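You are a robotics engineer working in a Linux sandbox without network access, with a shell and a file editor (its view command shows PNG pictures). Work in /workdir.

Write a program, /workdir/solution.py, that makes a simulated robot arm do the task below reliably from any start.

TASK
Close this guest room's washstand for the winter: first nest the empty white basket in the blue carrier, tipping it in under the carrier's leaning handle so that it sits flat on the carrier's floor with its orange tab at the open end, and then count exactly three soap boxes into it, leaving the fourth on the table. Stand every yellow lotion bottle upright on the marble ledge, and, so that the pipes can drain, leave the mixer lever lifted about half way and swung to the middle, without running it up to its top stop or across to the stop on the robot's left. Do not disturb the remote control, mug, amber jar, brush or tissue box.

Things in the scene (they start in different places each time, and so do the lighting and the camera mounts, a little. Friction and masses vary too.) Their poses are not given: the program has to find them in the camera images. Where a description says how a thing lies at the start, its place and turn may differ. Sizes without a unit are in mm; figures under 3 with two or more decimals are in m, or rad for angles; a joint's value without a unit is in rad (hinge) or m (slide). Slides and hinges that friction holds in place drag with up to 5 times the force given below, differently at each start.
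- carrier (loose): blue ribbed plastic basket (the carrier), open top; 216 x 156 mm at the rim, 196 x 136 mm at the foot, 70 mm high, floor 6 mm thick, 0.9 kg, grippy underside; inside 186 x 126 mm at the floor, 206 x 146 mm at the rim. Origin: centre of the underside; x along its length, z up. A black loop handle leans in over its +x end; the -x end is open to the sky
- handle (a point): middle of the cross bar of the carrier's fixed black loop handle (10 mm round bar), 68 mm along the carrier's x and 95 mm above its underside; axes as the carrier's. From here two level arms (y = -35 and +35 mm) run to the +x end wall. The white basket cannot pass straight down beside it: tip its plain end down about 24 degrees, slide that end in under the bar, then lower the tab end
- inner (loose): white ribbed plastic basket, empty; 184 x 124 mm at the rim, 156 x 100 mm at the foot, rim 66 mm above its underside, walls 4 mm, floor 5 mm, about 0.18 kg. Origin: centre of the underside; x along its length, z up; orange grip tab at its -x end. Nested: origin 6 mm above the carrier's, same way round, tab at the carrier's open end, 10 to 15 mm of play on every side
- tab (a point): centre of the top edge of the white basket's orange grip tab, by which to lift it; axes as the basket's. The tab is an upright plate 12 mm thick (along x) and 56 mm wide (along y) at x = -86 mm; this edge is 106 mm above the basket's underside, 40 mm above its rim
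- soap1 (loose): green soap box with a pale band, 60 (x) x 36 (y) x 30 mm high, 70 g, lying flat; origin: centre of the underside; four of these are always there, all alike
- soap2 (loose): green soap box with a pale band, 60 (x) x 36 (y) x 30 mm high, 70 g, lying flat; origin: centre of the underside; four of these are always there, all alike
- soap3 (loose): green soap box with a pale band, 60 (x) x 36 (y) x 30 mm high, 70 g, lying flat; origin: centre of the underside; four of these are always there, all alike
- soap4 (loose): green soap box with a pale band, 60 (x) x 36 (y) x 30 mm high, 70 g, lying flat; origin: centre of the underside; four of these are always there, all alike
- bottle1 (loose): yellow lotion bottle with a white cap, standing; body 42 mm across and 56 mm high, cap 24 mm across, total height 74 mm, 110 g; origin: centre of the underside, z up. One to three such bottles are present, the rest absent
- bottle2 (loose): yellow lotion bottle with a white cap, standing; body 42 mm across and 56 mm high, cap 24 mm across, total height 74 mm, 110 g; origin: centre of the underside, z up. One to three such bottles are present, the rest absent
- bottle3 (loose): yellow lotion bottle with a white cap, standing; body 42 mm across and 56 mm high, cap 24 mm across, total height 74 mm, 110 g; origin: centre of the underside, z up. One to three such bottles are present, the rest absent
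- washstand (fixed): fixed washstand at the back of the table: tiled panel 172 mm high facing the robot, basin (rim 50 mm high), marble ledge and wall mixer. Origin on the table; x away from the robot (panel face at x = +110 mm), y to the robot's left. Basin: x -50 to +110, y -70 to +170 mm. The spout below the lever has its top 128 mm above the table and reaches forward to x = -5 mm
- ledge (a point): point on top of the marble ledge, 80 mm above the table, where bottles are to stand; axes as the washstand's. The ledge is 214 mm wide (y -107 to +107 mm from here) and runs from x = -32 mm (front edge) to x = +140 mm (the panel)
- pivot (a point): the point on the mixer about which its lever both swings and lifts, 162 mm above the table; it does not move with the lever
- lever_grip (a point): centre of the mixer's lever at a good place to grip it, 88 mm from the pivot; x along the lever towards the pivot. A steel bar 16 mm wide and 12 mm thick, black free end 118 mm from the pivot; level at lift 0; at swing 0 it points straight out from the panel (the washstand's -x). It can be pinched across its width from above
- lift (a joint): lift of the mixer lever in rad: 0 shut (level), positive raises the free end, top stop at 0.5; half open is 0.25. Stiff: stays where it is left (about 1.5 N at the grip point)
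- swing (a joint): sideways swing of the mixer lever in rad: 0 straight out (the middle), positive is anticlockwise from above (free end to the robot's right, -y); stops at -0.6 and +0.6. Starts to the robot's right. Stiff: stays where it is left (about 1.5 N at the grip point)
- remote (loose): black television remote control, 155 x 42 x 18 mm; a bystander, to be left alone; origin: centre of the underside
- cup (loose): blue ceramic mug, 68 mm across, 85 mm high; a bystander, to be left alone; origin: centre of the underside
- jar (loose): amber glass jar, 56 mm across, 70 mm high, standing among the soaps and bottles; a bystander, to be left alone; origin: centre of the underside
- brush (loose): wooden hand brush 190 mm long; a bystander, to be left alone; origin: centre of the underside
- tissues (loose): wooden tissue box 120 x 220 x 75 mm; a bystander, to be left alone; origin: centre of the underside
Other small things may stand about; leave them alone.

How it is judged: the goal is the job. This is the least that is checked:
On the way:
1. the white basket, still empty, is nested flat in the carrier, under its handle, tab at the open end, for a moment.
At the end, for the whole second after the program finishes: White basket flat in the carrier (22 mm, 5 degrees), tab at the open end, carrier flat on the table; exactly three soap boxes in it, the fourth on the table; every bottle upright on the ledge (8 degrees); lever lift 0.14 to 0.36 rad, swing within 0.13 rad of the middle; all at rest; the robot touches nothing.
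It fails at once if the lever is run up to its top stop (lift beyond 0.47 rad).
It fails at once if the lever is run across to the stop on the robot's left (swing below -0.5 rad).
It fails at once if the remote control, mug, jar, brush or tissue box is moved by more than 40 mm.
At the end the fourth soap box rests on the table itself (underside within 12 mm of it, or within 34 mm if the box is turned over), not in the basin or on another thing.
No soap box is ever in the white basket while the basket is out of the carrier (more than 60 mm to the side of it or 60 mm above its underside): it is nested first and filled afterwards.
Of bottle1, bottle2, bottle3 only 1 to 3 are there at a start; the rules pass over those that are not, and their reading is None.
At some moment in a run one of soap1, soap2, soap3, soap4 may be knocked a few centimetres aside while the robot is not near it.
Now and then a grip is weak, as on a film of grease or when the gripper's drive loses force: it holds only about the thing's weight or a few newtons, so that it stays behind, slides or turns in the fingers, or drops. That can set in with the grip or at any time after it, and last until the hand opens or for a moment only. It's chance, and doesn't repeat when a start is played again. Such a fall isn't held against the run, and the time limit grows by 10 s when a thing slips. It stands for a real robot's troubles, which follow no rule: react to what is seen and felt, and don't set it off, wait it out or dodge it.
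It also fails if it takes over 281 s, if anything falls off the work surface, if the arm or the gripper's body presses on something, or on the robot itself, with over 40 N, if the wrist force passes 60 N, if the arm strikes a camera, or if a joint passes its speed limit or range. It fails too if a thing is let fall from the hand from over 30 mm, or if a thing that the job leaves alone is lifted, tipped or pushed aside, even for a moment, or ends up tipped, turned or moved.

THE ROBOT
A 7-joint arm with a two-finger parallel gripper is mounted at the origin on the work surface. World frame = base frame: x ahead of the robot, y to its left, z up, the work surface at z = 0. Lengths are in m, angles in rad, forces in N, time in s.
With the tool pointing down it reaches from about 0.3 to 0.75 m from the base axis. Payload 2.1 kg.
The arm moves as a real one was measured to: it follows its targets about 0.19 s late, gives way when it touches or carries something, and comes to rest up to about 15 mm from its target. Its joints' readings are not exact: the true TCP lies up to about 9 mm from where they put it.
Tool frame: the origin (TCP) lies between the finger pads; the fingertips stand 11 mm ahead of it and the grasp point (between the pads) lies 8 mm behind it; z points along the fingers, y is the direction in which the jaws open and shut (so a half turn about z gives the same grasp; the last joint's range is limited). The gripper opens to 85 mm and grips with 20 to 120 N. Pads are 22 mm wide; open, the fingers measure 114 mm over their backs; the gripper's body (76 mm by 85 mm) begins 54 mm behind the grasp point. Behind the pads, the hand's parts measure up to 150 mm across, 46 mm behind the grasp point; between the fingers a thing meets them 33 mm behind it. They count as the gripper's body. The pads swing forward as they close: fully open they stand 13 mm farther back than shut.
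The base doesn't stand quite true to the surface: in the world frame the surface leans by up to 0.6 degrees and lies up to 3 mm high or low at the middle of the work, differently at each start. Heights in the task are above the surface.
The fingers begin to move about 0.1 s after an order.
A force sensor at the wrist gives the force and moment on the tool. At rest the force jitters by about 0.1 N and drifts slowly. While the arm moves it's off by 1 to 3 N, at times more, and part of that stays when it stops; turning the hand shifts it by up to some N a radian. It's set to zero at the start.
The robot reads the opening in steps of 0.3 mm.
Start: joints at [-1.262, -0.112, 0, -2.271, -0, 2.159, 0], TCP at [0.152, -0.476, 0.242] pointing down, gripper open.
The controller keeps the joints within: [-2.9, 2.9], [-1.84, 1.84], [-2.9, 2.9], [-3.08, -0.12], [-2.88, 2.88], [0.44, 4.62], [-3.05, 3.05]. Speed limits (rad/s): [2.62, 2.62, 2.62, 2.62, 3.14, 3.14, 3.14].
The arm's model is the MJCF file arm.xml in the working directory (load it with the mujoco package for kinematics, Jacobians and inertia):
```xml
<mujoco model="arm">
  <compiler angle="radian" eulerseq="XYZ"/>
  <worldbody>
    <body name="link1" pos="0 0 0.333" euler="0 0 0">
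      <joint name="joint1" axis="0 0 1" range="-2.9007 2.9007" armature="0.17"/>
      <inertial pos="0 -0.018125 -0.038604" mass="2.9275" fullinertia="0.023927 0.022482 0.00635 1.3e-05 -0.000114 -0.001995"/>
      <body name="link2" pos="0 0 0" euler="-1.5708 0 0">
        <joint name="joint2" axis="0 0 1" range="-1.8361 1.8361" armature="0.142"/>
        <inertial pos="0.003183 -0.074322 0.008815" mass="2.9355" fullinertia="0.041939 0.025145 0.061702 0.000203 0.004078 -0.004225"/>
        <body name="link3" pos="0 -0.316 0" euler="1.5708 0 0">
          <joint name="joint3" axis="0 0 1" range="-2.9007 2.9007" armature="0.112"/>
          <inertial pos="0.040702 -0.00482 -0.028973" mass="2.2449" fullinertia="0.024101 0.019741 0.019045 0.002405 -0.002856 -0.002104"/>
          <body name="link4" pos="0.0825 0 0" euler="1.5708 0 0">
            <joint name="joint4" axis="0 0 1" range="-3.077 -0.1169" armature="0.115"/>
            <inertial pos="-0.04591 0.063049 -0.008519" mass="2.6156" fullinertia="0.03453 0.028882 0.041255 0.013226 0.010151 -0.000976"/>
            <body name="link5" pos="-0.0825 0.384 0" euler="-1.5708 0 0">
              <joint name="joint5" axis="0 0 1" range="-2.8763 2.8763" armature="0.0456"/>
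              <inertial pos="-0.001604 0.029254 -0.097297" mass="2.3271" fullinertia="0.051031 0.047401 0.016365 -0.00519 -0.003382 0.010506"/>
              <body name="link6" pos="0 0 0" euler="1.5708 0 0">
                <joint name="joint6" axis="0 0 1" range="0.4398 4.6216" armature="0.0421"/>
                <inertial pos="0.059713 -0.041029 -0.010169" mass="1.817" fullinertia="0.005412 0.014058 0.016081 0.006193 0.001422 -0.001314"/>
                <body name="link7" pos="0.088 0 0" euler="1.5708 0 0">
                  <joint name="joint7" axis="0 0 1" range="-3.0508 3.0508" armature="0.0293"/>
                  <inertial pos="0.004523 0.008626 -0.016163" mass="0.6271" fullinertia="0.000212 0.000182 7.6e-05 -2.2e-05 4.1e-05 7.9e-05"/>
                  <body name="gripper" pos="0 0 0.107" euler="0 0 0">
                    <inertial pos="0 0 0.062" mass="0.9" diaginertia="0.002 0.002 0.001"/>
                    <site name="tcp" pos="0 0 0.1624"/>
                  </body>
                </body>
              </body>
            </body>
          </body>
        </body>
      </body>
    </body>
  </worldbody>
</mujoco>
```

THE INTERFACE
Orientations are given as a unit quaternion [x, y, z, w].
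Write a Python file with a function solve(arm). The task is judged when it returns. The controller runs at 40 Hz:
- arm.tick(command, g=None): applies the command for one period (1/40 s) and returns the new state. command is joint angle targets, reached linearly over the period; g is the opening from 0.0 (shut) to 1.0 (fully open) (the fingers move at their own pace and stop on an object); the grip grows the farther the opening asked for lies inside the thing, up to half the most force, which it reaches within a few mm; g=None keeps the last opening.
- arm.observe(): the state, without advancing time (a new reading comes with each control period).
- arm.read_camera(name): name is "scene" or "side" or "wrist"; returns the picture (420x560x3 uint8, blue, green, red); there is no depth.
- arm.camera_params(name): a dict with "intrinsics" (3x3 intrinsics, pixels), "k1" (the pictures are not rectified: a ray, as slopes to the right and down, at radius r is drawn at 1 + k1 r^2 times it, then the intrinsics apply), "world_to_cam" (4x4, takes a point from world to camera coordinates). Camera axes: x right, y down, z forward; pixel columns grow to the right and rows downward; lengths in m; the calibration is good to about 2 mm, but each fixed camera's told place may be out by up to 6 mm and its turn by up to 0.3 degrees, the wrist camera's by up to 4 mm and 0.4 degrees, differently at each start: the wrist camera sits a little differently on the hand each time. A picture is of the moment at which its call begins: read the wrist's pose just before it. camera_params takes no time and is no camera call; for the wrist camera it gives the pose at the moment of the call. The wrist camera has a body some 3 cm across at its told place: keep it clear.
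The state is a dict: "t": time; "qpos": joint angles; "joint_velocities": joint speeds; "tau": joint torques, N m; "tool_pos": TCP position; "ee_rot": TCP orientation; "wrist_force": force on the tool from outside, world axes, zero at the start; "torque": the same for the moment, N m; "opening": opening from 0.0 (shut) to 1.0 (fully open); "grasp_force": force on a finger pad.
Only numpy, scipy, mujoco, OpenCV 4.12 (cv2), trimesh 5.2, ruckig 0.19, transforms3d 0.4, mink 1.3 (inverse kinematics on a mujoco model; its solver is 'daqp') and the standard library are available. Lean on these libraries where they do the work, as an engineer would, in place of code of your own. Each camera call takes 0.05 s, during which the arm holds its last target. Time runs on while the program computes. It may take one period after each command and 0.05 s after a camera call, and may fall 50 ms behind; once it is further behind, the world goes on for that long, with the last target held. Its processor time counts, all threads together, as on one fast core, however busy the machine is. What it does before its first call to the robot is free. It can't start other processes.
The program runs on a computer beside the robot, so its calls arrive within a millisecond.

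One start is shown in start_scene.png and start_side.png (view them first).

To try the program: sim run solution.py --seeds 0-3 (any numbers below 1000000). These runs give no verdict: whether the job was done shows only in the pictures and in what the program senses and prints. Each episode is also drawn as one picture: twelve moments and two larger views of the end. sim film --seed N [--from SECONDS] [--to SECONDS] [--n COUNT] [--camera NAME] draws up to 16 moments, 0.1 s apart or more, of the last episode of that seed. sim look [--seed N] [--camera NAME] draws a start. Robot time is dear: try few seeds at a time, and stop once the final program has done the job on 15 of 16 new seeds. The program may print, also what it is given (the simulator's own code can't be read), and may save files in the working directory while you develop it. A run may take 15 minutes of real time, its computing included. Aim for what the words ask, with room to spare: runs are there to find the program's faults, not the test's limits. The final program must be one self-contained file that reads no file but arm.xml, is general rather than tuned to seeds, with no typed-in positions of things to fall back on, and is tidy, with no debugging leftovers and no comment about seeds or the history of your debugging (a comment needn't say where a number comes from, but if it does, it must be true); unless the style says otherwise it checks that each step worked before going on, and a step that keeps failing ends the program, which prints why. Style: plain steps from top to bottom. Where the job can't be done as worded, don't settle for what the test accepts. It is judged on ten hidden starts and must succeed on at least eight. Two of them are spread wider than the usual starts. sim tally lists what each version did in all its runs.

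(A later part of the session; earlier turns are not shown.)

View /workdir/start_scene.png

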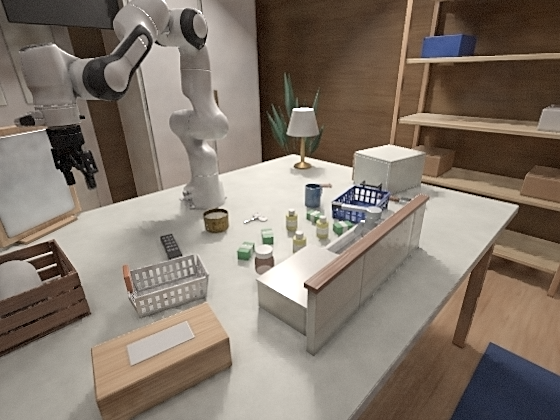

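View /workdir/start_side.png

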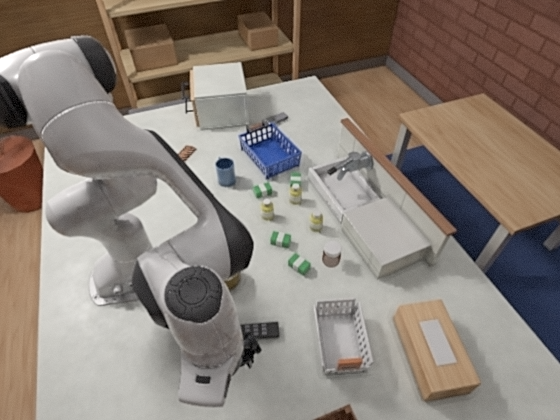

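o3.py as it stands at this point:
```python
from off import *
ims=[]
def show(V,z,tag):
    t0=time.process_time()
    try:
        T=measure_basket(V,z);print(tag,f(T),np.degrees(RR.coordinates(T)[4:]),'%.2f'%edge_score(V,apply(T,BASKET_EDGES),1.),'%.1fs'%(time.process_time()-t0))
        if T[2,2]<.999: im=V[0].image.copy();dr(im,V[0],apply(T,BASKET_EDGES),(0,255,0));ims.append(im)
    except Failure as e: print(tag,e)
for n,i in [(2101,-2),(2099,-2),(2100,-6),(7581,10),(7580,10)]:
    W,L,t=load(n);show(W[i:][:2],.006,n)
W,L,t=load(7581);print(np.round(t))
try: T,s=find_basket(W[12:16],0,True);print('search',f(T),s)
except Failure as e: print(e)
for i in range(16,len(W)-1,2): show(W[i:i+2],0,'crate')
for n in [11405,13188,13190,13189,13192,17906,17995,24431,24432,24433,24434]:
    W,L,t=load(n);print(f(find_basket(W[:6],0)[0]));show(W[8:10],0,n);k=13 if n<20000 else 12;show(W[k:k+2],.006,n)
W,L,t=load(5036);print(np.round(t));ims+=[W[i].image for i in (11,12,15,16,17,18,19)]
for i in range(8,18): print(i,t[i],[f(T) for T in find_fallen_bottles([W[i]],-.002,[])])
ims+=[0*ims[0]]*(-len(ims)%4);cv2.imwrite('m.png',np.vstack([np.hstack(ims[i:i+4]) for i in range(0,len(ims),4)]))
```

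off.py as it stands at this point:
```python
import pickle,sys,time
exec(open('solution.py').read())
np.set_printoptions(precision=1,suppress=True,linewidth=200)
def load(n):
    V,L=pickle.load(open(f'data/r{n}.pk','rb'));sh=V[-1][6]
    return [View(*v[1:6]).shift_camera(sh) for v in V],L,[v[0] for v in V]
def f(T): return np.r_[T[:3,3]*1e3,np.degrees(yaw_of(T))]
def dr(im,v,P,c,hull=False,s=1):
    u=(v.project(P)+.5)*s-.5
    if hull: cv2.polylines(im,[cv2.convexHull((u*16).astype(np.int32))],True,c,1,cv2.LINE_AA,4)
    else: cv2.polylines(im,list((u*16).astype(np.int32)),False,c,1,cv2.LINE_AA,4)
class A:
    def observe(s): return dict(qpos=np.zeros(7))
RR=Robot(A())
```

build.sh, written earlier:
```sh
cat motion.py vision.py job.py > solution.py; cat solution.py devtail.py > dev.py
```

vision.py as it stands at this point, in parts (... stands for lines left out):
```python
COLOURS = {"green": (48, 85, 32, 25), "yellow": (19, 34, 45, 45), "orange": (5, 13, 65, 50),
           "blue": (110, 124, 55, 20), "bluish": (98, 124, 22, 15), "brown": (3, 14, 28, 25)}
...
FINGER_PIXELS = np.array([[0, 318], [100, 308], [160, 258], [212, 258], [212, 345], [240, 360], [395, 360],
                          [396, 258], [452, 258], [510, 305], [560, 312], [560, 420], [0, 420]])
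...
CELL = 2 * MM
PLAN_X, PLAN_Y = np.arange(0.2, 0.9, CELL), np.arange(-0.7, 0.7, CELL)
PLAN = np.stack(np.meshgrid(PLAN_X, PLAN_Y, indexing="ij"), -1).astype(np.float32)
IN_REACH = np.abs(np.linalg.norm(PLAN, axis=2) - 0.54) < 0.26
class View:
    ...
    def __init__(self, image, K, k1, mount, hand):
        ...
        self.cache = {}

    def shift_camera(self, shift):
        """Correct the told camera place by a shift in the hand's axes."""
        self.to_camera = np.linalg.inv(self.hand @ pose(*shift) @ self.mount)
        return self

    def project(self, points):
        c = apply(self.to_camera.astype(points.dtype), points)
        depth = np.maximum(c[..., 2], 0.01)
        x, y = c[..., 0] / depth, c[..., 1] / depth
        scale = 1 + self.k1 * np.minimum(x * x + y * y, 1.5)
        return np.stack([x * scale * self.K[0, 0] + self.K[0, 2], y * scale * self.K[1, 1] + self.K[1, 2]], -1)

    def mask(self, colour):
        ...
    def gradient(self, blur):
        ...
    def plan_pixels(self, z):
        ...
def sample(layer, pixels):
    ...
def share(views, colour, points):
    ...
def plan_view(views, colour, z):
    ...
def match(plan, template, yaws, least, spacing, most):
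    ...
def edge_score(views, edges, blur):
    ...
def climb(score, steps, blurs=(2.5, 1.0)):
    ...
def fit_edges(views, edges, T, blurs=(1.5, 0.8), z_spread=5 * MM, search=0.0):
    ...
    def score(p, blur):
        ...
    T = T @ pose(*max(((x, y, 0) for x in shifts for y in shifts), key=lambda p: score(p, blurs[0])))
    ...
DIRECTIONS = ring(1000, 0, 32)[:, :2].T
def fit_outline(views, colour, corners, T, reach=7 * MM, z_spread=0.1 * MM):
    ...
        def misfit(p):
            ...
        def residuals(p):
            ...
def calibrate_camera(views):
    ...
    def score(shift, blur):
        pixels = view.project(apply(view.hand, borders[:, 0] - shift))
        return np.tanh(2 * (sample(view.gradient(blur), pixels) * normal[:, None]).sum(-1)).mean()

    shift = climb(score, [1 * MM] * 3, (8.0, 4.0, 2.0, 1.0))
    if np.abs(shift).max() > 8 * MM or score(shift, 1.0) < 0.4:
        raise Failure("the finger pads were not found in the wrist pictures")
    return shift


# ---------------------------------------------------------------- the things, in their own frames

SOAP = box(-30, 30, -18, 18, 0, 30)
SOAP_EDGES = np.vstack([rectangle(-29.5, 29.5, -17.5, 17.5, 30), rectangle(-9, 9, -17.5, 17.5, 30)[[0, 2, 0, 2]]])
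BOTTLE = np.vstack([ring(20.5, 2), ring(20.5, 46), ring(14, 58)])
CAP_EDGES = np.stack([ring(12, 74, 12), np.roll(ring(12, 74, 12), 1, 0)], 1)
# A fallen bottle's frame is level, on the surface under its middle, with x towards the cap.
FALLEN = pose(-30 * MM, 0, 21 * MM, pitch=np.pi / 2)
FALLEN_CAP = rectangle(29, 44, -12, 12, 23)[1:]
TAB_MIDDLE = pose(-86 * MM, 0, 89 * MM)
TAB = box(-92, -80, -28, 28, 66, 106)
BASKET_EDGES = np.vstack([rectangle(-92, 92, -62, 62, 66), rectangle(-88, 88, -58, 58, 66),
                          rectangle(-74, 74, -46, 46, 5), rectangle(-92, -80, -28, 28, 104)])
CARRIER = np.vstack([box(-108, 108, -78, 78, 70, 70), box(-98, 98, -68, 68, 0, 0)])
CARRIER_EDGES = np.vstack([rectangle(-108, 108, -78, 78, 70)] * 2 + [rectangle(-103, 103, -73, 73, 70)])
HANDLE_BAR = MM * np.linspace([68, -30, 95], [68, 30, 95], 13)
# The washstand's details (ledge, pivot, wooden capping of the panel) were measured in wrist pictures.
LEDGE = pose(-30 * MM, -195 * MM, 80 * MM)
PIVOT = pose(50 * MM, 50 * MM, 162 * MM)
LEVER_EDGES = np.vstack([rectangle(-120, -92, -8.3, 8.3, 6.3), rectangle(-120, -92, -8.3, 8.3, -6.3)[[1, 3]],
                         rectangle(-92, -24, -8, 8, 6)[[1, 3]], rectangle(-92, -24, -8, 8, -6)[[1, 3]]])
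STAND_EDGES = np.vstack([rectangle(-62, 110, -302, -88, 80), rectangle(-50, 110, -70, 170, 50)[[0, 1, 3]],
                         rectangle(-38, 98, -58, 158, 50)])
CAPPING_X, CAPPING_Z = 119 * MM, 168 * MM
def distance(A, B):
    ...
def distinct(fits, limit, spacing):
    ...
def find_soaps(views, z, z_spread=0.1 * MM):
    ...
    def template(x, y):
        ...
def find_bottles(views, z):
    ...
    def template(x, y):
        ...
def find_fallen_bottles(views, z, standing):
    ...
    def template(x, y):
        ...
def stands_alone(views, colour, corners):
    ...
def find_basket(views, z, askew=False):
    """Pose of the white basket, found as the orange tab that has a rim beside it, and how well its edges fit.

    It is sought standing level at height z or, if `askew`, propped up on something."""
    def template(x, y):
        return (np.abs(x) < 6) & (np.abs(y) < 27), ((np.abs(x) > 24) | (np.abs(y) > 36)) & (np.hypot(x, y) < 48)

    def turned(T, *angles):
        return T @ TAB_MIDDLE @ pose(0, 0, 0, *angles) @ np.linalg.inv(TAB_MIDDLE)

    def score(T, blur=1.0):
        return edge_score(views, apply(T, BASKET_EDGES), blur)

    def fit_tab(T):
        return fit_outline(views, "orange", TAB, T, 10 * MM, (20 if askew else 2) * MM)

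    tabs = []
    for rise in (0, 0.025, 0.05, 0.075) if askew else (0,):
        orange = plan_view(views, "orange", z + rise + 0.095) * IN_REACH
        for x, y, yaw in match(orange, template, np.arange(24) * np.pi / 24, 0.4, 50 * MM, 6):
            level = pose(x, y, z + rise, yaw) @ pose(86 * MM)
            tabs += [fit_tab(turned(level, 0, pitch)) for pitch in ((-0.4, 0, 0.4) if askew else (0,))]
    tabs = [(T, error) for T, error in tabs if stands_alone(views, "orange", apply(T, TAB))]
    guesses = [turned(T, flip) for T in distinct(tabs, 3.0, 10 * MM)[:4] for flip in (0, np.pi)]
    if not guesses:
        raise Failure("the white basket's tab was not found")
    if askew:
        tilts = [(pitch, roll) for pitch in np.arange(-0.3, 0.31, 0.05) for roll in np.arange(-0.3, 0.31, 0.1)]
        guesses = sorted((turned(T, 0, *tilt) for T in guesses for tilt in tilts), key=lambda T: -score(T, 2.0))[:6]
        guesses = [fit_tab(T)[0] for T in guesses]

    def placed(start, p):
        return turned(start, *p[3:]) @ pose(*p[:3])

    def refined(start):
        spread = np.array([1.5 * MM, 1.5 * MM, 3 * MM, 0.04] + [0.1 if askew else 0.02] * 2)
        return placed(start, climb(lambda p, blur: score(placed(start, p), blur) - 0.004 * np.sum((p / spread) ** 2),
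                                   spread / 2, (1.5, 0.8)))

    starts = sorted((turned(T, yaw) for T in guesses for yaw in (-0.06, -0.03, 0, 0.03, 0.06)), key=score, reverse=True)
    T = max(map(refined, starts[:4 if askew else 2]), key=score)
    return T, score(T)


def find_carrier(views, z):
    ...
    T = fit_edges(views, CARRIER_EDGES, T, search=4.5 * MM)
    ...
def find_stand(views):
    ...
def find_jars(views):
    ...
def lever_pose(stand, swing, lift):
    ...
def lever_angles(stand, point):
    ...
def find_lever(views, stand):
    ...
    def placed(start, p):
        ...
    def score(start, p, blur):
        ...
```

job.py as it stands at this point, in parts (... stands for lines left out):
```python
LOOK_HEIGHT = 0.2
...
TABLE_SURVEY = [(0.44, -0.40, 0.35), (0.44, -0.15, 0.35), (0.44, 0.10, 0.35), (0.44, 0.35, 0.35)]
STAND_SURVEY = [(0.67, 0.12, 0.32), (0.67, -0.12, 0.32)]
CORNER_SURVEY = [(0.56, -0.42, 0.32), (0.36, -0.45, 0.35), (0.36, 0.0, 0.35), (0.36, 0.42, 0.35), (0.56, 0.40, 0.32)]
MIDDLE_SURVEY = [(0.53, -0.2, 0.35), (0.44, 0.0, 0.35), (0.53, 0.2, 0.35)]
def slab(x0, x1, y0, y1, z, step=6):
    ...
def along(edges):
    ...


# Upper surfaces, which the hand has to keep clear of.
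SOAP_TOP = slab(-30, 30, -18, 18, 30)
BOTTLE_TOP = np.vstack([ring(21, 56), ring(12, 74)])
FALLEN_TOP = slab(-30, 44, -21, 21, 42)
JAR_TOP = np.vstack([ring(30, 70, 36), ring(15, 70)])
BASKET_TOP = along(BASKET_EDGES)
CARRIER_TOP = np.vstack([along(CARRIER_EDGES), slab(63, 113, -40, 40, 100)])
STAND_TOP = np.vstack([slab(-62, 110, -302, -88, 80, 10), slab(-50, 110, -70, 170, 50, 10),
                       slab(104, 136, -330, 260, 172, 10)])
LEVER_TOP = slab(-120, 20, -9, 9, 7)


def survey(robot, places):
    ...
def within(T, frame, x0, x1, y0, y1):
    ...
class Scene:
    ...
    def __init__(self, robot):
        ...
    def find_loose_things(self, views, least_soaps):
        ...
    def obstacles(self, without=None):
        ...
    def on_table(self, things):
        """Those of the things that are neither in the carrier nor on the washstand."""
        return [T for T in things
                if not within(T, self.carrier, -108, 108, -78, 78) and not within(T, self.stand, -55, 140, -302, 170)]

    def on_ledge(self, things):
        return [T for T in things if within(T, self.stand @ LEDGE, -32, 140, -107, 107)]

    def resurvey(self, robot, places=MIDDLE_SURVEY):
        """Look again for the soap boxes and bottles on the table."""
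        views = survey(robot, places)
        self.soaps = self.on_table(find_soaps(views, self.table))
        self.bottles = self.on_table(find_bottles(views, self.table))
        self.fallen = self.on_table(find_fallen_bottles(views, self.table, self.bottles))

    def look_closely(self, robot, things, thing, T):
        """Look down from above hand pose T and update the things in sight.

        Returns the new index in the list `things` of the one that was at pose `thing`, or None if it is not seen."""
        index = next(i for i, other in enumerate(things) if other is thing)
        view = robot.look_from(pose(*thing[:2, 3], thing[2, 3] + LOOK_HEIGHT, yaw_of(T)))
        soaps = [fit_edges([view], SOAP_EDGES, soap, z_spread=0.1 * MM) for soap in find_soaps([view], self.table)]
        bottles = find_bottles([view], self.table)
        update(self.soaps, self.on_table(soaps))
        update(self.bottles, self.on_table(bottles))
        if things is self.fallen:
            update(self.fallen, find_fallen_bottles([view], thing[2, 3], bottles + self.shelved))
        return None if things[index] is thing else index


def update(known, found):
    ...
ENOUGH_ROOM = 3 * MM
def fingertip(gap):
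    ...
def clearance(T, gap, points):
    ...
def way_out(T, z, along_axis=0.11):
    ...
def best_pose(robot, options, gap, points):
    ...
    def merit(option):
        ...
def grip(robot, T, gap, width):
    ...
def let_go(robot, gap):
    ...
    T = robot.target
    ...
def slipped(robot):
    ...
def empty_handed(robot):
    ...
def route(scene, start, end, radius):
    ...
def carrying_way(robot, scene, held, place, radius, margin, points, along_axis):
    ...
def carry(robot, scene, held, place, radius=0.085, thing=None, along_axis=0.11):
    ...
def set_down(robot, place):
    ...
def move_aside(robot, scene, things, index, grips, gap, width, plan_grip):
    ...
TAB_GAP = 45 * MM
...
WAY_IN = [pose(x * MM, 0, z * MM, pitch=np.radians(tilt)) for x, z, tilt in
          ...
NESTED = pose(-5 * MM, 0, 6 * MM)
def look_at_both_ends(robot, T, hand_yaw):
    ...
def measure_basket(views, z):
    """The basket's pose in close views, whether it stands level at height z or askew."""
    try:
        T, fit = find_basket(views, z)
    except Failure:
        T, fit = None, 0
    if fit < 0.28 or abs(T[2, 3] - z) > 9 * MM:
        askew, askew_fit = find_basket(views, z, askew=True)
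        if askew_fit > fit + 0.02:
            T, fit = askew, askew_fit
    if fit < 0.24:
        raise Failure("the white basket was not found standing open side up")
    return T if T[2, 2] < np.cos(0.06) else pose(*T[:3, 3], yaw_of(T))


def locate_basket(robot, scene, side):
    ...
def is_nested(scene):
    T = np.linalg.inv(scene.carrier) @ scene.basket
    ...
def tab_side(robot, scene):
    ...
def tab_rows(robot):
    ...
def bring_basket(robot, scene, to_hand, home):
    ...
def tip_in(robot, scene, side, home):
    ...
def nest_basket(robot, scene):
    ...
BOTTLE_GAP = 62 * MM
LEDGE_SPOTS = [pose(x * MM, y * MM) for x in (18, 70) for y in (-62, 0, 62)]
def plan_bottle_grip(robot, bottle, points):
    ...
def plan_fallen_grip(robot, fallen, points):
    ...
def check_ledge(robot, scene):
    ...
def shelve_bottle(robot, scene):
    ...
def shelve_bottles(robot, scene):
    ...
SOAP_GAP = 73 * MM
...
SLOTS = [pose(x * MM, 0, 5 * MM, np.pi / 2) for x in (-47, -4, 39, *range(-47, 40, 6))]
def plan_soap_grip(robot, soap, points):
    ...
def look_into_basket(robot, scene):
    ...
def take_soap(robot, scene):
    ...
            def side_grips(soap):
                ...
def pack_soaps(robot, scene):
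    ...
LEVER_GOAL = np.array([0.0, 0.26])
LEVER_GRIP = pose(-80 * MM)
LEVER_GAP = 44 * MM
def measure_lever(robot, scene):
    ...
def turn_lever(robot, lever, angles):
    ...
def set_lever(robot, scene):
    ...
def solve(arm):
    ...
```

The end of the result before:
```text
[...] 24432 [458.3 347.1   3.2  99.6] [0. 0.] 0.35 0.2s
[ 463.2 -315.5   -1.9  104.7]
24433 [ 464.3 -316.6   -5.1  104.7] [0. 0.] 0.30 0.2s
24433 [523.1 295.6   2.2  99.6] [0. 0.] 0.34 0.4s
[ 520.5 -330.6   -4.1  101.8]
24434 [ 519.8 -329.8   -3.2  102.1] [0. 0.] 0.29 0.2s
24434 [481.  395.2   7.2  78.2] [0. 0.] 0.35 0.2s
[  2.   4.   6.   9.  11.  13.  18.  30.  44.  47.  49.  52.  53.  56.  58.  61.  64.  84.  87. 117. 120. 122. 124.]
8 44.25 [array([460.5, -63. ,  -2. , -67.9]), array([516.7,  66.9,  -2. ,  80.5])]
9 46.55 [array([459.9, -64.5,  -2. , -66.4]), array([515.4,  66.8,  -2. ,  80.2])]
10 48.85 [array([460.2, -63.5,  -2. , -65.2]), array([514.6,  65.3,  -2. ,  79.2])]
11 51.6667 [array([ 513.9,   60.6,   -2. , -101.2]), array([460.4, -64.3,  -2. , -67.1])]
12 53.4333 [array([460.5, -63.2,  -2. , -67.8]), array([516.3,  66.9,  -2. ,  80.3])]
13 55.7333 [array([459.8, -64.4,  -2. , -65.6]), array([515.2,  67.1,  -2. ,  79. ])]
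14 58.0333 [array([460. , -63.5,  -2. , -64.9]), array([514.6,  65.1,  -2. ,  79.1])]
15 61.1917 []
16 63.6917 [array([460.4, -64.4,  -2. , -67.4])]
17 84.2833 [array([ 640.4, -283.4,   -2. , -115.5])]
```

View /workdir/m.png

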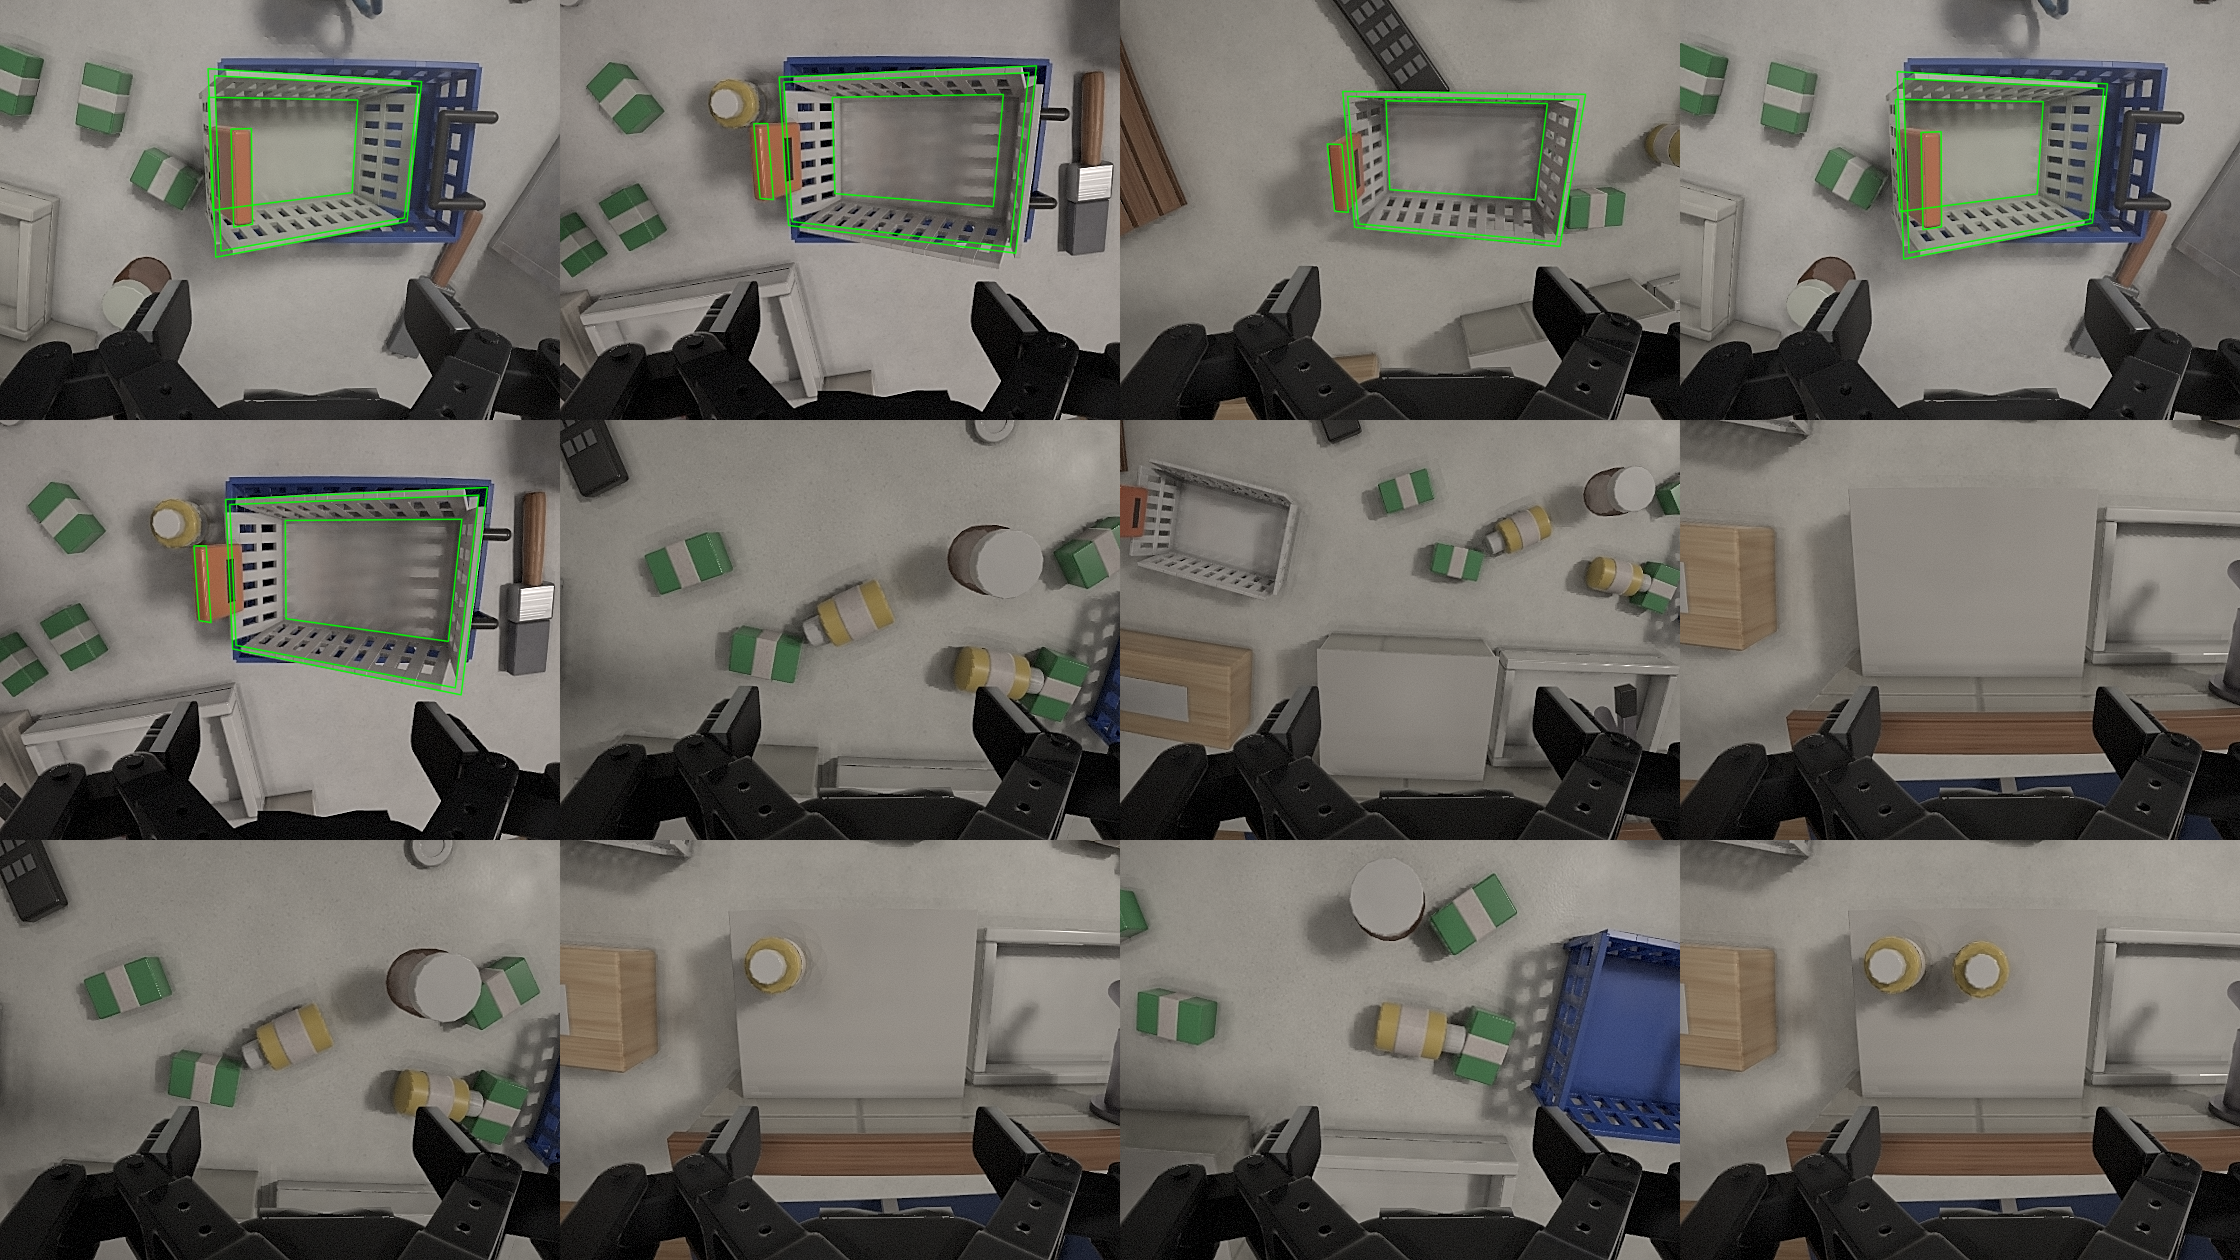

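```bash
cd /workdir; python - <<'E'
s=open('vision.py').read()
s=s.replace('''    def project(self, points):''','''    def hide(self, points):
        """Disregard the part of the picture that the points' hull covers."""
        hull = cv2.convexHull(self.project(points).round().astype(np.int32))
        cv2.fillConvexPoly(self.clear, hull, 0)
        cv2.polylines(self.clear, [hull], True, 0, 9)

    def project(self, points):''')
s=s.replace('''for flip in (0, np.pi)]
    if not guesses:''','''for flip in (0, np.pi)]
    guesses = [T for T in guesses if share(views, "brown", apply(T, BASKET_INSIDE)) < 0.3]
    if not guesses:''')
s=s.replace("CARRIER = np","BASKET_INSIDE = MM * np.array([[x, y, 40] for x in range(-60, 81, 20) for y in range(-50, 51, 20)])\nCARRIER = np",1)
s=s.replace("rectangle(-74, 74, -46, 46, 5), rectangle(-92, -80, -28, 28, 104)])","rectangle(-74, 74, -46, 46, 5), rectangle(-92, -80, -28, 28, 104)[[1, 3]]])")
open('vision.py','w').write(s)
s=open('job.py').read()
s=s.replace("if fit < 0.24:","if fit < 0.19:")
s=s.replace('''        views = survey(robot, places)
''','''        views = [self.without_shelved(view) for view in survey(robot, places)]
''')
s=s.replace("view = robot.look_from(pose(*thing[:2, 3], thing[2, 3] + LOOK_HEIGHT, yaw_of(T)))","view = self.without_shelved(robot.look_from(pose(*thing[:2, 3], thing[2, 3] + LOOK_HEIGHT, yaw_of(T))))")
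s=s.replace('''    def resurvey(''','''    def without_shelved(self, view):
        for T in self.shelved:
            view.hide(apply(T, BOTTLE))
        return view

    def resurvey(''')
s=s.replace("BASKET_TOP = along(BASKET_EDGES)","BASKET_TOP = np.vstack([along(BASKET_EDGES), slab(-92, -80, -28, 28, 106)])")
open('job.py','w').write(s)
E
sh build.sh; python o3.py | grep -v -E '^\[|^[0-9]{1,2} '; cat > o4.py <<'E'
from off import *
W,L,t=load(5036)
for i in (11,16): print([f(T) for T in find_bottles([W[i]],-.002)])
E
python o4.py
cat > kin.py <<'E'
from off import *
import off, collections
class K(Robot):
    def __init__(s):
        class A:
            def observe(x): return dict(qpos=np.array([-1.262,-.112,0,-2.271,0,2.159,0]),opening=1.,joint_velocities=np.zeros(7))
        super().__init__(A()); s.t=0; s.w=0
    def step(s,q,integrate=True):
        s.recent.append(q); s.state['qpos']=q-JOINT_OFFSETS; s.state['opening']=max(s.opening,s.w/STROKE); s.t+=DT
    def picture(s): s.settle()
rng=np.random.default_rng(int(sys.argv[1]));U=rng.uniform;cnt=collections.Counter()
for k in range(int(sys.argv[2])):
    r=K();S=Scene.__new__(Scene);S.stand=pose(U(.62,.72),U(-.11,.08),0,U(-.2,.2));S.carrier=pose(U(.4,.63),U(.27,.45),0,np.pi/2+U(-.55,.55));S.basket=pose(U(.34,.57),U(-.48,-.25),0,np.pi/2+U(-.55,.55))
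    S.soaps=[];S.bottles=[];S.fallen=[];S.shelved=[];S.bystanders=np.zeros((0,3));S.table=0;S.spots=[]
    def place():
        while 1:
            T=pose(U(.33,.58),U(-.22,.2),0,U(-3.14,3.14))
            if np.hypot(*(S.obstacles()[:,:2]-T[:2,3]).T).min()>.05: return T
    def stage(name,fn):
        t=r.t
        try: fn();cnt[name+' ok']+=1;cnt[name+' maxt']=max(cnt[name+' maxt'],round(r.t-t))
        except Failure as e: cnt[name+' FAIL']+=1;print(name,e,'stand',f(S.stand),'carrier',f(S.carrier),f(S.basket));r.recent.extend([r.inverse(pose(.45,0,.3),np.array([0,0,0,-2,0,2,0.]))]*5);r.hold(.1)
    def basket():
        survey(r,TABLE_SURVEY);survey(r,STAND_SURVEY);survey(r,CORNER_SURVEY);side=tab_side(r,S);look_at_both_ends(r,S.carrier,yaw_of(S.carrier@side));look_at_both_ends(r,S.basket,yaw_of(S.basket@side));r.w=.012
        off.tab_rows=lambda r:np.zeros(2);tip_in(r,S,side,S.basket);look_at_both_ends(r,S.basket,yaw_of(S.basket@side))
    stage('basket',basket);S.basket=S.carrier@NESTED
    def lc(robot,things,thing,T): robot.look_from(pose(*thing[:2,3],.2,yaw_of(T)));return 0
    S.look_closely=lc
    def cl(robot,scene): robot.look_from(scene.stand @ LEDGE @ pose(0.07, 0, 0.2));S.shelved.append(S.stand@LEDGE@LEDGE_SPOTS[len(S.shelved)])
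    off.check_ledge=cl;r.w=.042
    for j in range(2): S.bottles=[place()];stage('bottle',lambda:shelve_bottle(r,S))
    S.bottles=[];S.spots=[pose(*place()[:3,3]) for _ in range(5)];S.fallen=[place()]
    def fall():
        for _ in range(2):
            if S.fallen and not shelve_bottle(r,S): raise Failure('gave up')
    stage('fallen',fall);S.fallen=[];r.w=.06
    def soap():
        S.soaps=[place()];tk=take_soap(r,S)
        if tk is None: cnt['nosoap']+=1;return
        s,T=tk;held=np.linalg.inv(T)@s;o=[S.basket@SLOTS[2]@pose(yaw=y)@np.linalg.inv(held) for y in (0,np.pi)];p,room=best_pose(r,o,.068,S.obstacles());carry(r,S,held,p);set_down(r,p);let_go(r,.068)
        r.look_from(pose(*apply(S.basket,[0,0,.22]),yaw_of(r.target))@pose(.045));survey(r,MIDDLE_SURVEY)
    stage('soap',soap);r.w=.016
    def lever():
        for y in(-.04,.11): r.look_from(S.stand@pose(.01,y,.28))
        a=np.array([U(.2,.55),0]);L=lever_pose(S.stand,*a);grip(r,L@LEVER_GRIP,.044,.016);turn_lever(r,L,a);let_go(r,.044)
        for y in(-.04,.11): r.look_from(S.stand@pose(.01,y,.28))
    stage('lever',lever)
print(sorted(cnt.items()))
E
for i in 1 2 3 4; do python kin.py $i 25 > k$i.txt 2>&1 & done; wait; cat k?.txt
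```

```text
2101 [479.1 330.5  40.9 105.7] [27.3  1.2] 0.36 1.3s
2099 [535.8 333.8  46.   76.4] [-22.7   1. ] 0.34 1.0s
2100 [ 402.4 -262.5   18.7   73.5] [-14.1   9. ] 0.35 1.3s
7581 [480.6 331.5  40.3 105.8] [27.2  1.2] 0.36 1.2s
7580 [540.5 338.5  65.4  76. ] [-31.2   0.5] 0.34 1.4s
search [517.9 448.3  22.8 -84. ] 0.10407818616156655
crate [478.9 330.5  44.4 106.8] [28.5  1.5] 0.24 1.0s
crate the white basket was not found standing open side up
crate [ 335.2 -665.5    3.6  177.8] [ 25.5 -18.4] 0.22 1.7s
crate the white basket was not found standing open side up
crate the white basket's tab was not found
11405 [ 469.2 -282.9   -1.4   98.2] [0. 0.] 0.30 0.2s
11405 [510.3 380.5  10.1  73.6] [0. 0.] 0.36 0.1s
13188 [ 372.1 -351.    -5.2   87.4] [0. 0.] 0.28 0.2s
13188 [468.3 374.    2.2 105.8] [0. 0.] 0.38 0.2s
13190 [ 463.7 -412.2   -8.7   74.7] [0. 0.] 0.31 0.2s
13190 [537.7 328.3   3.1  75.8] [0. 0.] 0.38 0.2s
13189 [ 468.2 -434.6   -7.    78.4] [0. 0.] 0.37 0.2s
13189 [466.7 375.3  -0.4  92.5] [0. 0.] 0.36 0.2s
13192 [ 490.8 -315.4    1.1   79.1] [0. 0.] 0.28 0.2s
13192 [534.2 315.6   6.4  76.2] [0. 0.] 0.34 0.2s
17906 [ 461.1 -431.3  -10.3   74.6] [0. 0.] 0.30 1.4s
17906 [519.6 288.1   3.9  82.5] [0. 0.] 0.40 0.2s
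17995 [ 528.1 -269.6   -0.6   84.6] [0. 0.] 0.30 0.2s
17995 [592.6 321.5   5.6  86.2] [0. 0.] 0.36 0.2s
24431 [ 412.1 -314.3   -9.8  101.8] [0. 0.] 0.32 1.1s
24431 [437.8 409.6   6.6  81. ] [0. 0.] 0.37 0.2s
24432 [ 395.4 -293.2   -3.2   85.5] [0. 0.] 0.33 0.3s
24432 [458.7 346.1   2.9  99.7] [0. 0.] 0.39 0.2s
24433 [ 464.5 -316.6   -5.2  104.7] [0. 0.] 0.30 0.2s
24433 [523.2 295.8   2.2  99.6] [0. 0.] 0.36 0.2s
24434 [ 519.7 -329.8   -3.5  102. ] [0. 0.] 0.30 0.2s
24434 [481.  395.4   6.9  78.2] [0. 0.] 0.35 0.2s
[array([454.3, -62.3,  -2. ,   0.7])]
[array([451.7, -63.5,  -2. ,   0.9])]
bottle the way to [ 0.8 -0.1  0.3] is out of the arm's reach stand [711.9  47.1   0.    8.8] carrier [551.9 314.2   0.  106.9] [553.3 309.4   6.  106.9]
bottle the way to [ 0.8 -0.1  0.3] is out of the arm's reach stand [711.9  47.1   0.    8.8] carrier [551.9 314.2   0.  106.9] [553.3 309.4   6.  106.9]
fallen the way to [ 0.8 -0.1  0.3] is out of the arm's reach stand [711.9  47.1   0.    8.8] carrier [551.9 314.2   0.  106.9] [553.3 309.4   6.  106.9]
bottle the way to [ 0.8 -0.1  0.3] is out of the arm's reach stand [714.7  72.7   0.    3.4] carrier [464.1 398.    0.   72.1] [462.6 393.3   6.   72.1]
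bottle the way to [ 0.8 -0.1  0.3] is out of the arm's reach stand [714.7  72.7   0.    3.4] carrier [464.1 398.    0.   72.1] [462.6 393.3   6.   72.1]
fallen the way to [ 0.8 -0.1  0.3] is out of the arm's reach stand [714.7  72.7   0.    3.4] carrier [464.1 398.    0.   72.1] [462.6 393.3   6.   72.1]
lever the way to [0.7 0.1 0.2] is out of the arm's reach stand [714.7  72.7   0.    3.4] carrier [464.1 398.    0.   72.1] [462.6 393.3   6.   72.1]
bottle the way to [ 0.8 -0.1  0.3] is out of the arm's reach stand [708.8  62.1   0.    9.3] carrier [422.5 337.8   0.   87.3] [422.2 332.8   6.   87.3]
bottle the way to [ 0.8 -0.1  0.3] is out of the arm's reach stand [708.8  62.1   0.    9.3] carrier [422.5 337.8   0.   87.3] [422.2 332.8   6.   87.3]
fallen the way to [ 0.8 -0.1  0.3] is out of the arm's reach stand [708.8  62.1   0.    9.3] carrier [422.5 337.8   0.   87.3] [422.2 332.8   6.   87.3]
bottle the way to [ 0.7 -0.3  0.3] is out of the arm's reach stand [715.  -67.    0.   -7.7] carrier [479.9 284.9   0.   99.4] [480.8 280.    6.   99.4]
bottle the way to [ 0.7 -0.3  0.3] is out of the arm's reach stand [715.  -67.    0.   -7.7] carrier [479.9 284.9   0.   99.4] [480.8 280.    6.   99.4]
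fallen the way to [ 0.7 -0.3  0.3] is out of the arm's reach stand [715.  -67.    0.   -7.7] carrier [479.9 284.9   0.   99.4] [480.8 280.    6.   99.4]
lever the way to [ 0.7 -0.   0.2] is out of the arm's reach stand [715.  -67.    0.   -7.7] carrier [479.9 284.9   0.   99.4] [480.8 280.    6.   99.4]
basket the way to [ 0.6 -0.5  0.2] is out of the arm's reach stand [713.4  70.8   0.   -0.3] carrier [412.3 421.    0.  105.2] [ 563.4 -478.3    0.    85.9]
lever the way to [0.7 0.1 0.2] is out of the arm's reach stand [713.4  70.8   0.   -0.3] carrier [412.3 421.    0.  105.2] [413.6 416.2   6.  105.2]
basket the way to [0.6 0.5 0.2] is out of the arm's reach stand [645.2 -55.7   0.    5.5] carrier [596.6 425.2   0.   81.8] [ 503.2 -284.     0.    68. ]
basket the way to [0.6 0.5 0.2] is out of the arm's reach stand [685.9 -88.2   0.   -8.6] carrier [624.4 417.8   0.  110.6] [ 554.8 -259.1    0.    83.3]
[('basket FAIL', 3), ('basket maxt', 46), ('basket ok', 22), ('bottle FAIL', 8), ('bottle maxt', 18), ('bottle ok', 42), ('fallen FAIL', 4), ('fallen maxt', 51), ('fallen ok', 21), ('lever FAIL', 3), ('lever maxt', 14), ('lever ok', 22), ('soap maxt', 23), ('soap ok', 25)]
bottle the way to [ 0.8 -0.2  0.3] is out of the arm's reach stand [709.2   6.6   0.    7.5] carrier [514.6 394.7   0.   79.9] [513.7 389.7   6.   79.9]
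bottle the way to [ 0.8 -0.2  0.3] is out of the arm's reach stand [709.2   6.6   0.    7.5] carrier [514.6 394.7   0.   79.9] [513.7 389.7   6.   79.9]
fallen the way to [ 0.8 -0.2  0.3] is out of the arm's reach stand [709.2   6.6   0.    7.5] carrier [514.6 394.7   0.   79.9] [513.7 389.7   6.   79.9]
fallen gave up stand [621.2  59.6   0.   10.5] carrier [439.2 297.6   0.   85.8] [438.8 292.7   6.   85.8]
lever the way to [0.7 0.1 0.2] is out of the arm's reach stand [716.6  50.5   0.    0.4] carrier [486.4 447.9   0.  104.9] [487.7 443.1   6.  104.9]
lever the way to [0.7 0.1 0.2] is out of the arm's reach stand [711.7  59.4   0.   -8.9] carrier [535.6 302.5   0.   71.4] [534.  297.8   6.   71.4]
bottle the way to [ 0.8 -0.1  0.3] is out of the arm's reach stand [704.5  53.6   0.    9.2] carrier [491.5 433.5   0.   78. ] [490.5 428.6   6.   78. ]
bottle the way to [ 0.8 -0.1  0.3] is out of the arm's reach stand [704.5  53.6   0.    9.2] carrier [491.5 433.5   0.   78. ] [490.5 428.6   6.   78. ]
fallen the way to [ 0.8 -0.1  0.3] is out of the arm's reach stand [704.5  53.6   0.    9.2] carrier [491.5 433.5   0.   78. ] [490.5 428.6   6.   78. ]
bottle the way to [ 0.8 -0.2  0.3] is out of the arm's reach stand [696.6 -42.    0.    7.4] carrier [567.  384.4   0.   68. ] [565.1 379.8   6.   68. ]
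bottle the way to [ 0.8 -0.2  0.3] is out of the arm's reach stand [696.6 -42.    0.    7.4] carrier [567.  384.4   0.   68. ] [565.1 379.8   6.   68. ]
fallen the way to [ 0.8 -0.2  0.3] is out of the arm's reach stand [696.6 -42.    0.    7.4] carrier [567.  384.4   0.   68. ] [565.1 379.8   6.   68. ]
bottle the way to [ 0.8 -0.3  0.3] is out of the arm's reach stand [676.5 -67.9   0.   10.3] carrier [428.9 435.    0.   99.2] [429.7 430.    6.   99.2]
bottle the way to [ 0.8 -0.3  0.3] is out of the arm's reach stand [676.5 -67.9   0.   10.3] carrier [428.9 435.    0.   99.2] [429.7 430.    6.   99.2]
fallen the way to [ 0.8 -0.3  0.3] is out of the arm's reach stand [676.5 -67.9   0.   10.3] carrier [428.9 435.    0.   99.2] [429.7 430.    6.   99.2]
[('basket maxt', 47), ('basket ok', 25), ('bottle FAIL', 8), ('bottle maxt', 17), ('bottle ok', 42), ('fallen FAIL', 5), ('fallen maxt', 54), ('fallen ok', 20), ('lever FAIL', 2), ('lever maxt', 14), ('lever ok', 23), ('nosoap', 2), ('soap maxt', 23), ('soap ok', 25)]
fallen gave up stand [628.6 -65.    0.    6.9] carrier [533.9 286.9   0.   85.8] [533.5 282.    6.   85.8]
bottle the way to [ 0.7 -0.2  0.3] is out of the arm's reach stand [705.8 -45.7   0.   -1.8] carrier [460.8 403.4   0.  102.8] [461.9 398.5   6.  102.8]
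bottle the way to [ 0.7 -0.2  0.3] is out of the arm's reach stand [705.8 -45.7   0.   -1.8] carrier [460.8 403.4   0.  102.8] [461.9 398.5   6.  102.8]
fallen the way to [ 0.7 -0.2  0.3] is out of the arm's reach stand [705.8 -45.7   0.   -1.8] carrier [460.8 403.4   0.  102.8] [461.9 398.5   6.  102.8]
bottle the way to [ 0.8 -0.1  0.3] is out of the arm's reach stand [693.4  68.    0.   11. ] carrier [415.7 342.3   0.  113.5] [417.7 337.8   6.  113.5]
bottle the way to [ 0.8 -0.1  0.3] is out of the arm's reach stand [693.4  68.    0.   11. ] carrier [415.7 342.3   0.  113.5] [417.7 337.8   6.  113.5]
fallen the way to [ 0.8 -0.1  0.3] is out of the arm's reach stand [693.4  68.    0.   11. ] carrier [415.7 342.3   0.  113.5] [417.7 337.8   6.  113.5]
bottle the way to [ 0.8 -0.3  0.3] is out of the arm's reach stand [ 707.8 -103.1    0.     9.7] carrier [503.3 402.8   0.   90.8] [503.4 397.8   6.   90.8]
bottle the way to [ 0.8 -0.3  0.3] is out of the arm's reach stand [ 707.8 -103.1    0.     9.7] carrier [503.3 402.8   0.   90.8] [503.4 397.8   6.   90.8]
fallen the way to [ 0.8 -0.3  0.3] is out of the arm's reach stand [ 707.8 -103.1    0.     9.7] carrier [503.3 402.8   0.   90.8] [503.4 397.8   6.   90.8]
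bottle the way to [ 0.8 -0.2  0.3] is out of the arm's reach stand [707.9  19.3   0.    3.1] carrier [538.6 361.1   0.   63.2] [536.4 356.6   6.   63.2]
bottle the way to [ 0.8 -0.2  0.3] is out of the arm's reach stand [707.9  19.3   0.    3.1] carrier [538.6 361.1   0.   63.2] [536.4 356.6   6.   63.2]
fallen the way to [ 0.8 -0.2  0.3] is out of the arm's reach stand [707.9  19.3   0.    3.1] carrier [538.6 361.1   0.   63.2] [536.4 356.6   6.   63.2]
basket the basket's tab is out of reach stand [689.2 -52.8   0.   -3. ] carrier [497.2 338.5   0.  100.9] [ 558.4 -470.1    0.   111.9]
[('basket FAIL', 1), ('basket maxt', 46), ('basket ok', 24), ('bottle FAIL', 8), ('bottle maxt', 18), ('bottle ok', 42), ('fallen FAIL', 5), ('fallen maxt', 62), ('fallen ok', 20), ('lever maxt', 14), ('lever ok', 25), ('soap maxt', 22), ('soap ok', 25)]
bottle the way to [ 0.8 -0.2  0.3] is out of the arm's reach stand [714.3 -12.8   0.   10.9] carrier [418.6 379.3   0.   82.2] [417.9 374.4   6.   82.2]
bottle the way to [ 0.8 -0.2  0.3] is out of the arm's reach stand [714.3 -12.8   0.   10.9] carrier [418.6 379.3   0.   82.2] [417.9 374.4   6.   82.2]
fallen the way to [ 0.8 -0.2  0.3] is out of the arm's reach stand [714.3 -12.8   0.   10.9] carrier [418.6 379.3   0.   82.2] [417.9 374.4   6.   82.2]
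bottle the way to [ 0.7 -0.2  0.3] is out of the arm's reach stand [689.3 -47.8   0.    3.4] carrier [580.4 383.1   0.  114.4] [582.4 378.5   6.  114.4]
bottle the way to [ 0.7 -0.2  0.3] is out of the arm's reach stand [689.3 -47.8   0.    3.4] carrier [580.4 383.1   0.  114.4] [582.4 378.5   6.  114.4]
fallen the way to [ 0.7 -0.2  0.3] is out of the arm's reach stand [689.3 -47.8   0.    3.4] carrier [580.4 383.1   0.  114.4] [582.4 378.5   6.  114.4]
bottle the way to [ 0.8 -0.2  0.3] is out of the arm's reach stand [709.   -7.7   0.    3.9] carrier [586.4 397.3   0.  110.5] [588.1 392.6   6.  110.5]
bottle the way to [ 0.8 -0.2  0.3] is out of the arm's reach stand [709.   -7.7   0.    3.9] carrier [586.4 397.3   0.  110.5] [588.1 392.6   6.  110.5]
fallen the way to [ 0.8 -0.2  0.3] is out of the arm's reach stand [709.   -7.7   0.    3.9] carrier [586.4 397.3   0.  110.5] [588.1 392.6   6.  110.5]
basket the way to [0.6 0.5 0.2] is out of the arm's reach stand [646.  -96.6   0.  -11.2] carrier [598.8 424.3   0.  105.4] [ 522.2 -416.     0.    95.2]
bottle the way to [ 0.7 -0.3  0.3] is out of the arm's reach stand [713.5 -92.8   0.   -2.5] carrier [445.2 412.4   0.   91. ] [445.3 407.4   6.   91. ]
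bottle the way to [ 0.7 -0.3  0.3] is out of the arm's reach stand [713.5 -92.8   0.   -2.5] carrier [445.2 412.4   0.   91. ] [445.3 407.4   6.   91. ]
fallen the way to [ 0.7 -0.3  0.3] is out of the arm's reach stand [713.5 -92.8   0.   -2.5] carrier [445.2 412.4   0.   91. ] [445.3 407.4   6.   91. ]
basket the way to [0.6 0.5 0.2] is out of the arm's reach stand [644.8 -78.6   0.  -11.1] carrier [596.7 445.1   0.  101.9] [ 410.2 -387.8    0.   109.6]
bottle the way to [ 0.7 -0.3  0.3] is out of the arm's reach stand [703.4 -95.9   0.   -3.7] carrier [445.7 352.5   0.   96.6] [446.3 347.5   6.   96.6]
bottle the way to [ 0.7 -0.3  0.3] is out of the arm's reach stand [703.4 -95.9   0.   -3.7] carrier [445.7 352.5   0.   96.6] [446.3 347.5   6.   96.6]
fallen the way to [ 0.7 -0.3  0.3] is out of the arm's reach stand [703.4 -95.9   0.   -3.7] carrier [445.7 352.5   0.   96.6] [446.3 347.5   6.   96.6]
bottle the way to [ 0.8 -0.3  0.3] is out of the arm's reach stand [702.  -93.2   0.    5.5] carrier [477.  392.5   0.   68.8] [475.2 387.8   6.   68.8]
bottle the way to [ 0.8 -0.3  0.3] is out of the arm's reach stand [702.  -93.2   0.    5.5] carrier [477.  392.5   0.   68.8] [475.2 387.8   6.   68.8]
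fallen the way to [ 0.8 -0.3  0.3] is out of the arm's reach stand [702.  -93.2   0.    5.5] carrier [477.  392.5   0.   68.8] [475.2 387.8   6.   68.8]
basket the way to [0.6 0.5 0.2] is out of the arm's reach stand [632.2   4.8   0.    5.7] carrier [589.6 439.7   0.   63.8] [ 509.5 -324.5    0.    91.3]
bottle the way to [ 0.8 -0.3  0.3] is out of the arm's reach stand [700.3 -87.4   0.    5.4] carrier [400.1 373.6   0.   95. ] [400.6 368.6   6.   95. ]
bottle the way to [ 0.8 -0.3  0.3] is out of the arm's reach stand [700.3 -87.4   0.    5.4] carrier [400.1 373.6   0.   95. ] [400.6 368.6   6.   95. ]
fallen the way to [ 0.8 -0.3  0.3] is out of the arm's reach stand [700.3 -87.4   0.    5.4] carrier [400.1 373.6   0.   95. ] [400.6 368.6   6.   95. ]
[('basket FAIL', 3), ('basket maxt', 46), ('basket ok', 22), ('bottle FAIL', 14), ('bottle maxt', 17), ('bottle ok', 36), ('fallen FAIL', 7), ('fallen maxt', 60), ('fallen ok', 18), ('lever maxt', 14), ('lever ok', 25), ('nosoap', 1), ('soap maxt', 22), ('soap ok', 25)]
```

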